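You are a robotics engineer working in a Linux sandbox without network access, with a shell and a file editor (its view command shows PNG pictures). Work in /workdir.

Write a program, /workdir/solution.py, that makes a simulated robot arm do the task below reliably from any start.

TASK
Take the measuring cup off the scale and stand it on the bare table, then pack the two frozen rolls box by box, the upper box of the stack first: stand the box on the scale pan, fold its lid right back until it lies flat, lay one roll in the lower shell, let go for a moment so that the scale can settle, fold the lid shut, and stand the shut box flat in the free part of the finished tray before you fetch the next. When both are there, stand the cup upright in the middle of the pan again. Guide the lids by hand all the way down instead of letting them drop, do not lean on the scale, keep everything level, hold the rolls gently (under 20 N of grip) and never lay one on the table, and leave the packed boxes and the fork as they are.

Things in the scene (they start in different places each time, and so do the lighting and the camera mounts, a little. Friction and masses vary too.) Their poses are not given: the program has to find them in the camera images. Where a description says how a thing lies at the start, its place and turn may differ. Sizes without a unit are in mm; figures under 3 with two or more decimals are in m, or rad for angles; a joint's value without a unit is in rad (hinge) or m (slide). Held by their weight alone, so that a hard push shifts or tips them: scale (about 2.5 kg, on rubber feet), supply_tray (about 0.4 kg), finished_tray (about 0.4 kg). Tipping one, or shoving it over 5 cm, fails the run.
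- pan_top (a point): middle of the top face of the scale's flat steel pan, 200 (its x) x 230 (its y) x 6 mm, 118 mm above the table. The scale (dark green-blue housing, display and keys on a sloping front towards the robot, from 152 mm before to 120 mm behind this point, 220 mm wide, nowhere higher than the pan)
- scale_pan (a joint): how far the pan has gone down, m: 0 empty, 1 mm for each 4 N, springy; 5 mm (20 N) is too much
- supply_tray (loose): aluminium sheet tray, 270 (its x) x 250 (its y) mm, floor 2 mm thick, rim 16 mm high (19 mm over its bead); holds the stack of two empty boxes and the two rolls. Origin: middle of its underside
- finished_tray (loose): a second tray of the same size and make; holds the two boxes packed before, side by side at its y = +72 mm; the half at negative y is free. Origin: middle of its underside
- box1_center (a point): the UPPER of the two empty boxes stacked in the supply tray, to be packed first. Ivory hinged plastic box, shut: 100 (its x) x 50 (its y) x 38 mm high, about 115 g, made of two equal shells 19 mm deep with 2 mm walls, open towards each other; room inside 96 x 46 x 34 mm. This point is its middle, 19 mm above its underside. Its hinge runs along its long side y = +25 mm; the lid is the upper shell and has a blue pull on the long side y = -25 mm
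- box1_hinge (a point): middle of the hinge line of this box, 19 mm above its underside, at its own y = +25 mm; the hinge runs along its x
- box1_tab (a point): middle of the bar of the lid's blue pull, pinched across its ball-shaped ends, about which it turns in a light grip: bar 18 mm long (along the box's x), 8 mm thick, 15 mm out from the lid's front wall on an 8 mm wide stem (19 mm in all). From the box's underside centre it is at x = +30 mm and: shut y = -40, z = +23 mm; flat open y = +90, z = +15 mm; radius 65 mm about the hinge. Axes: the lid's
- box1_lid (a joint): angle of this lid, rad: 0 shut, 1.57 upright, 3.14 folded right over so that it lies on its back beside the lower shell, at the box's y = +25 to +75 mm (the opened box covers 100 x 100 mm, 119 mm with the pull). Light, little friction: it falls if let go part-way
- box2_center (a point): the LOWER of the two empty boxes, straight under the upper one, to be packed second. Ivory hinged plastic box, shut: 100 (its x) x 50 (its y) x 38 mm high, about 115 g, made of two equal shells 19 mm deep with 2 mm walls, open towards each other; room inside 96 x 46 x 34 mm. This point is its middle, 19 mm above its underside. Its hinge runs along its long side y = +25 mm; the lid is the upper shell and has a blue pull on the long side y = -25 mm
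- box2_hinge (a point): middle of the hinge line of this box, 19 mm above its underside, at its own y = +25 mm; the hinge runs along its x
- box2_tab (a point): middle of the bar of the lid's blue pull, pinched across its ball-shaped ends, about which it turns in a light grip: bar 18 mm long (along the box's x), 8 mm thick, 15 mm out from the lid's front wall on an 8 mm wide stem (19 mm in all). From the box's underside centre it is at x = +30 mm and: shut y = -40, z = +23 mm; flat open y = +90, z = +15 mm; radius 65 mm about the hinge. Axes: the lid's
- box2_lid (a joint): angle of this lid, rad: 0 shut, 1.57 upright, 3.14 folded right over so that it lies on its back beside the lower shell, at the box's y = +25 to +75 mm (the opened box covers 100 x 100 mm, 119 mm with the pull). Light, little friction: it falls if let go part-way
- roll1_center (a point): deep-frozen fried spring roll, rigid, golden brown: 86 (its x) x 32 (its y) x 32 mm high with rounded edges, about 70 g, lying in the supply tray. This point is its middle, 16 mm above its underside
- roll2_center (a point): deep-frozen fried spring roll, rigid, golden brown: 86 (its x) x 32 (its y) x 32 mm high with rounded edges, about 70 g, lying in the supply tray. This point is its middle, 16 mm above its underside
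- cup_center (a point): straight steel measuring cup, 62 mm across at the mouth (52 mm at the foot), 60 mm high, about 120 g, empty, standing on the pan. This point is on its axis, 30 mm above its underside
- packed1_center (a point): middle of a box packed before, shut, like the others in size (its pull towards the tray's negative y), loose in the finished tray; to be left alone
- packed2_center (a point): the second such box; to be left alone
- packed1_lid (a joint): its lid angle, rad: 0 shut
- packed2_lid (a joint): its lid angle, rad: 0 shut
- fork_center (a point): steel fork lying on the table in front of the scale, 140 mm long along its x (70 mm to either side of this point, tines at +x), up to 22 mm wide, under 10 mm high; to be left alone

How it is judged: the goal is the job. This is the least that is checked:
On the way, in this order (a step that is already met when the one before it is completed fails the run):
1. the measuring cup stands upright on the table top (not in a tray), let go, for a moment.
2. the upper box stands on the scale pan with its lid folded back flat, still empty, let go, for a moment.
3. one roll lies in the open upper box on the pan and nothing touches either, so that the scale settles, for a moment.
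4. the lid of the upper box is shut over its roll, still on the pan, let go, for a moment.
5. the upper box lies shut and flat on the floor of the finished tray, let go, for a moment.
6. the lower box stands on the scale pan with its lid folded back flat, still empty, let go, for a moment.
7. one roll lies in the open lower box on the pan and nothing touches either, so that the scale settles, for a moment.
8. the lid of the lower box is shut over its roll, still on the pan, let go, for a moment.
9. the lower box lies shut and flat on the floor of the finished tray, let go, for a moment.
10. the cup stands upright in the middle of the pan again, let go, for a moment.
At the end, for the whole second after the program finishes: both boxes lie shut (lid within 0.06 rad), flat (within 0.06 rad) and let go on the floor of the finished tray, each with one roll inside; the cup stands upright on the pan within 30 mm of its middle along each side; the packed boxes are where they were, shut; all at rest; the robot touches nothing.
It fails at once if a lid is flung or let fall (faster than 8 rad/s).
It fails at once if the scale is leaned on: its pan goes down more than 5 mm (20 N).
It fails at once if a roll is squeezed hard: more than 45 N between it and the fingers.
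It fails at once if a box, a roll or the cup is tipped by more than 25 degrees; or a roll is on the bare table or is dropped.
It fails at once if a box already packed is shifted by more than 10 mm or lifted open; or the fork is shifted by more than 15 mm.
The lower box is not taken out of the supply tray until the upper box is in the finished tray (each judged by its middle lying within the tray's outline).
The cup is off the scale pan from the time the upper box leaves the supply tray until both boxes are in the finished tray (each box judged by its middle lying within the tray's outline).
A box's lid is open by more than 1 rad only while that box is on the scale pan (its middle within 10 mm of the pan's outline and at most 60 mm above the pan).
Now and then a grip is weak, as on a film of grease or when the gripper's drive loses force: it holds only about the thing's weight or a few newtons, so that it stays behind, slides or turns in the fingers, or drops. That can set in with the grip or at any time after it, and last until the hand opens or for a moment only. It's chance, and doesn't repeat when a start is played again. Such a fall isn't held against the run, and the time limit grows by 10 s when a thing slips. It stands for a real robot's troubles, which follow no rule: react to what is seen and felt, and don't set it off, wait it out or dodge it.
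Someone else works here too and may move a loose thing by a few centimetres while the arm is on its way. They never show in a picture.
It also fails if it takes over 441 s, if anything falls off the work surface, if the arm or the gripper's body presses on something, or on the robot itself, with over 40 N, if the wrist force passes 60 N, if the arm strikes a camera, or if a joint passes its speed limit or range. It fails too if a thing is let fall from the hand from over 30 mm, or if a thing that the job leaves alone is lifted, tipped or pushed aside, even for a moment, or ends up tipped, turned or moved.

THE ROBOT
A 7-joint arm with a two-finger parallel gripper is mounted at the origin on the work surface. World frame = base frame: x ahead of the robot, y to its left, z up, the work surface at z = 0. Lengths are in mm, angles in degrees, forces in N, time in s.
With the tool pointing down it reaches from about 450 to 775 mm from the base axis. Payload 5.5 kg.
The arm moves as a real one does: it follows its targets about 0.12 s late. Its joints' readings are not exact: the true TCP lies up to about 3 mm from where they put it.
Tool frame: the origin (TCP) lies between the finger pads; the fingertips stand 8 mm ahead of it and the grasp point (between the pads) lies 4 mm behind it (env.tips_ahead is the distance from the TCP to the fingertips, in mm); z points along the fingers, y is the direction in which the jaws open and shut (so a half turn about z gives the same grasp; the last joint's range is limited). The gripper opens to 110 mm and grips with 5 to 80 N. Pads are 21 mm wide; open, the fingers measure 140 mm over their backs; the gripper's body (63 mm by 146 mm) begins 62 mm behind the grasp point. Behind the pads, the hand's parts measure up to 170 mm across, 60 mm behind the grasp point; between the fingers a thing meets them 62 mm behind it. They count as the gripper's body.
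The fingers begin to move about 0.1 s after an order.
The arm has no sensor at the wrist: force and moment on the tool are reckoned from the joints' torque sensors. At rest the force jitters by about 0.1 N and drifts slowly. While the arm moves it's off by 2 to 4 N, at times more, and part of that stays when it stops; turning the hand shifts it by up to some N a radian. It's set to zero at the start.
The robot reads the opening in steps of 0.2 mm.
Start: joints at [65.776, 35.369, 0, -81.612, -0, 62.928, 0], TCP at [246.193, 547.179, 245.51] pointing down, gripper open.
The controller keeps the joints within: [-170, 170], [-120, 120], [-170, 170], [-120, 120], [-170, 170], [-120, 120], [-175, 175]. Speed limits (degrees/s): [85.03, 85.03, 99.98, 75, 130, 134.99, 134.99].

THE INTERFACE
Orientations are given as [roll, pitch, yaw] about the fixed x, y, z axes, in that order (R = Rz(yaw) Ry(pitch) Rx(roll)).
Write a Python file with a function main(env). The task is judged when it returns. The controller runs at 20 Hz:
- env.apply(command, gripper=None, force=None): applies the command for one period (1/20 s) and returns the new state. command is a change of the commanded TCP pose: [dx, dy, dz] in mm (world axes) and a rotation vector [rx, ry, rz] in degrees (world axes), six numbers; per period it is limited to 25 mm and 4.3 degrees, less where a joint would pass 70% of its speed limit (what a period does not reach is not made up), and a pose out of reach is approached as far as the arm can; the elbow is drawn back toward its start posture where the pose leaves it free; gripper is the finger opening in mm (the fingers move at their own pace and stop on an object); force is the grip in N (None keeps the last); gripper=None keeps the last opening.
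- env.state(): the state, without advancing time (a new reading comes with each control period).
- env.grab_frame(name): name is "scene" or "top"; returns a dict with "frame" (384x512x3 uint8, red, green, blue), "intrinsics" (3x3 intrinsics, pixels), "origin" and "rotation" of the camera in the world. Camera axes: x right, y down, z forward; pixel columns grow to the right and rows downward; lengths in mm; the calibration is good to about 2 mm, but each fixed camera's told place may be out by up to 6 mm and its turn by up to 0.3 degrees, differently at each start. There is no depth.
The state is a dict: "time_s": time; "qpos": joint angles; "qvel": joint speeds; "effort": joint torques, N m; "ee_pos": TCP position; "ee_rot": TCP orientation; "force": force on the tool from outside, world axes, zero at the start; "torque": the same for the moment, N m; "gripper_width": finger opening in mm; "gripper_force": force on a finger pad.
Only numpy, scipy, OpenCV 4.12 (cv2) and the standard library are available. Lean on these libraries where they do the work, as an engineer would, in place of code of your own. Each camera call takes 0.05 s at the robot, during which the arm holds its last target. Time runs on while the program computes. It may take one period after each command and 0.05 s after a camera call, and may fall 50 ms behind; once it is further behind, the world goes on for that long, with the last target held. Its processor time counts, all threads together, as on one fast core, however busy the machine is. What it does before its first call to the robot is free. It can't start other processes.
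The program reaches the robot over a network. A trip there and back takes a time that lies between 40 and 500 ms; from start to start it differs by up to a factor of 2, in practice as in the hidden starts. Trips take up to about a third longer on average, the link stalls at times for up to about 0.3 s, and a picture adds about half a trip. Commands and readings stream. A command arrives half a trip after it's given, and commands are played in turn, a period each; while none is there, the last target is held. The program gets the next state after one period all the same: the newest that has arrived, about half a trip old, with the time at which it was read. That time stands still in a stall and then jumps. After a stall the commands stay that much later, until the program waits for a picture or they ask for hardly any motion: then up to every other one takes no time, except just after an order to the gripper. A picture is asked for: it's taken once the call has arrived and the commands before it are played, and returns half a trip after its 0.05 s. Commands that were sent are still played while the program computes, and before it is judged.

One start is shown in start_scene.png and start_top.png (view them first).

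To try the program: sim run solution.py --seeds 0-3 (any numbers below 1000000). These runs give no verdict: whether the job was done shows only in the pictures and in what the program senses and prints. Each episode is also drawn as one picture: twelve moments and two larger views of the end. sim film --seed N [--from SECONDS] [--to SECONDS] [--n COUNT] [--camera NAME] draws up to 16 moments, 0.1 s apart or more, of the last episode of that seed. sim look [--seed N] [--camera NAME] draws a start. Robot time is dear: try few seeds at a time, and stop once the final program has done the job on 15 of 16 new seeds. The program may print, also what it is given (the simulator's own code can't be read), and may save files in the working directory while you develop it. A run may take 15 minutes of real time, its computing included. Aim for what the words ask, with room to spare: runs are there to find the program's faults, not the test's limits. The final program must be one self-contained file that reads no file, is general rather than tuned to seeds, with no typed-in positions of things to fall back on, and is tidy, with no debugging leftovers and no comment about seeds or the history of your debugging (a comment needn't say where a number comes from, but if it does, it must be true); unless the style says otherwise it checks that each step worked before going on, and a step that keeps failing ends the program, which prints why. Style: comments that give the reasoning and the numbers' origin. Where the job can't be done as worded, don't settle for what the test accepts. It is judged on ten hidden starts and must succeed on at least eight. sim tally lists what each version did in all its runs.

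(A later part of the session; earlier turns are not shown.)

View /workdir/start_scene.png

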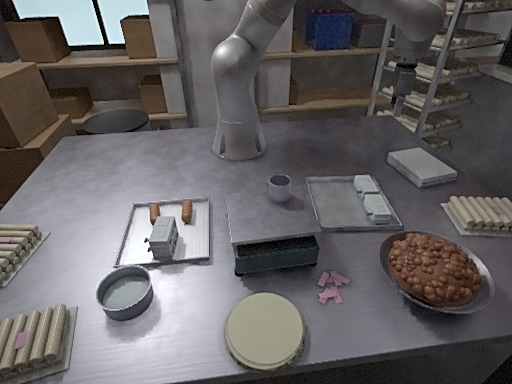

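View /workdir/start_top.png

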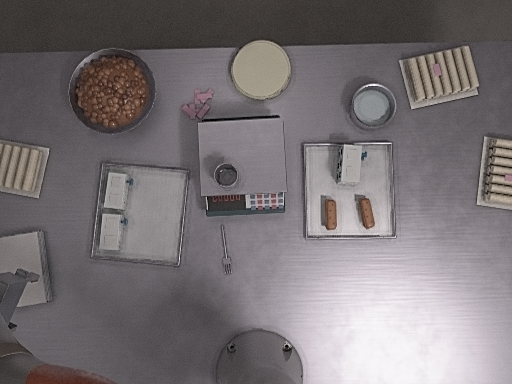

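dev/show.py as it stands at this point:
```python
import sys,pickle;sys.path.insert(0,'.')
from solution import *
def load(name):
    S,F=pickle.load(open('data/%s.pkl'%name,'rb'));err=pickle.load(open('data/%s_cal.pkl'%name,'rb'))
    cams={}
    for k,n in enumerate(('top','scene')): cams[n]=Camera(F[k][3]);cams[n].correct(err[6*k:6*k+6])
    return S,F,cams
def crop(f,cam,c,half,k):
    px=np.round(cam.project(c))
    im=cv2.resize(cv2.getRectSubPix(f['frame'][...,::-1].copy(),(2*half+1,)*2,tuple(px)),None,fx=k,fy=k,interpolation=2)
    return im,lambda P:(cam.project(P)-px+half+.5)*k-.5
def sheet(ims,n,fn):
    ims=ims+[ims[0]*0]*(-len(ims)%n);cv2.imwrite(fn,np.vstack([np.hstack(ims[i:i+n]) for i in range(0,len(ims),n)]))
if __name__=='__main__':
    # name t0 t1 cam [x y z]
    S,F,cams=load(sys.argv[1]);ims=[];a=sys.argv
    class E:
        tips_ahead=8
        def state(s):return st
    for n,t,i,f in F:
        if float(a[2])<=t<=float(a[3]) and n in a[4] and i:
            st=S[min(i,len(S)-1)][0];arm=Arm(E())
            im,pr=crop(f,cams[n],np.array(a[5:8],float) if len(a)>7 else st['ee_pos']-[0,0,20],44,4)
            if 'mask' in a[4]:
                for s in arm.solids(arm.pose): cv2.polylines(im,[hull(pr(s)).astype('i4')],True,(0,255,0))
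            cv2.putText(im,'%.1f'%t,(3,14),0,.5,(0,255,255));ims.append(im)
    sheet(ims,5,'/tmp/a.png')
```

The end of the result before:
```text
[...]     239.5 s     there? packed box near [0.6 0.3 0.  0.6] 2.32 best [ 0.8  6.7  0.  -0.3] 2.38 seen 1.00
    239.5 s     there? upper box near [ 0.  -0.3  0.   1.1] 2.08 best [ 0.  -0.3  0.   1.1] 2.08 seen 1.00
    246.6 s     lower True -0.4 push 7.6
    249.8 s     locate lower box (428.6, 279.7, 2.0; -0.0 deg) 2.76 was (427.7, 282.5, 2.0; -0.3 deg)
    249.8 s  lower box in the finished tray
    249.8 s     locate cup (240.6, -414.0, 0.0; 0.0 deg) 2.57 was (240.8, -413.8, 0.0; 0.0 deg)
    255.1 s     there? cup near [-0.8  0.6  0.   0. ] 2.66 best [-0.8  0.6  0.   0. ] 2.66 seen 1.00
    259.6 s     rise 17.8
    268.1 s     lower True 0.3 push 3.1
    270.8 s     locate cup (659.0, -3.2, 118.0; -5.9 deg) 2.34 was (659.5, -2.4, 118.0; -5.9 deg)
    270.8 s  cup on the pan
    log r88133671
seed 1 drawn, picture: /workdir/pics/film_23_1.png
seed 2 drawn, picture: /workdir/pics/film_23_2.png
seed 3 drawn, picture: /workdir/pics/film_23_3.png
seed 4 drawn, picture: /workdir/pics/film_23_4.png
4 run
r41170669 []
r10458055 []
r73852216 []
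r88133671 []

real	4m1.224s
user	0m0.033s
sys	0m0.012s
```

```bash
cd /workdir; python3 dev/show.py r10458055 83 109 scenemask 443 -373 30; cp /tmp/a.png /tmp/b.png;  python3 dev/show.py r88133671 22 47 scene 666 -3 160; python3 -c "
import cv2,numpy as np
cv2.imwrite('/tmp/a.png',np.vstack([cv2.imread('/tmp/b.png'),cv2.imread('/tmp/a.png')]))"
```

View /tmp/a.png

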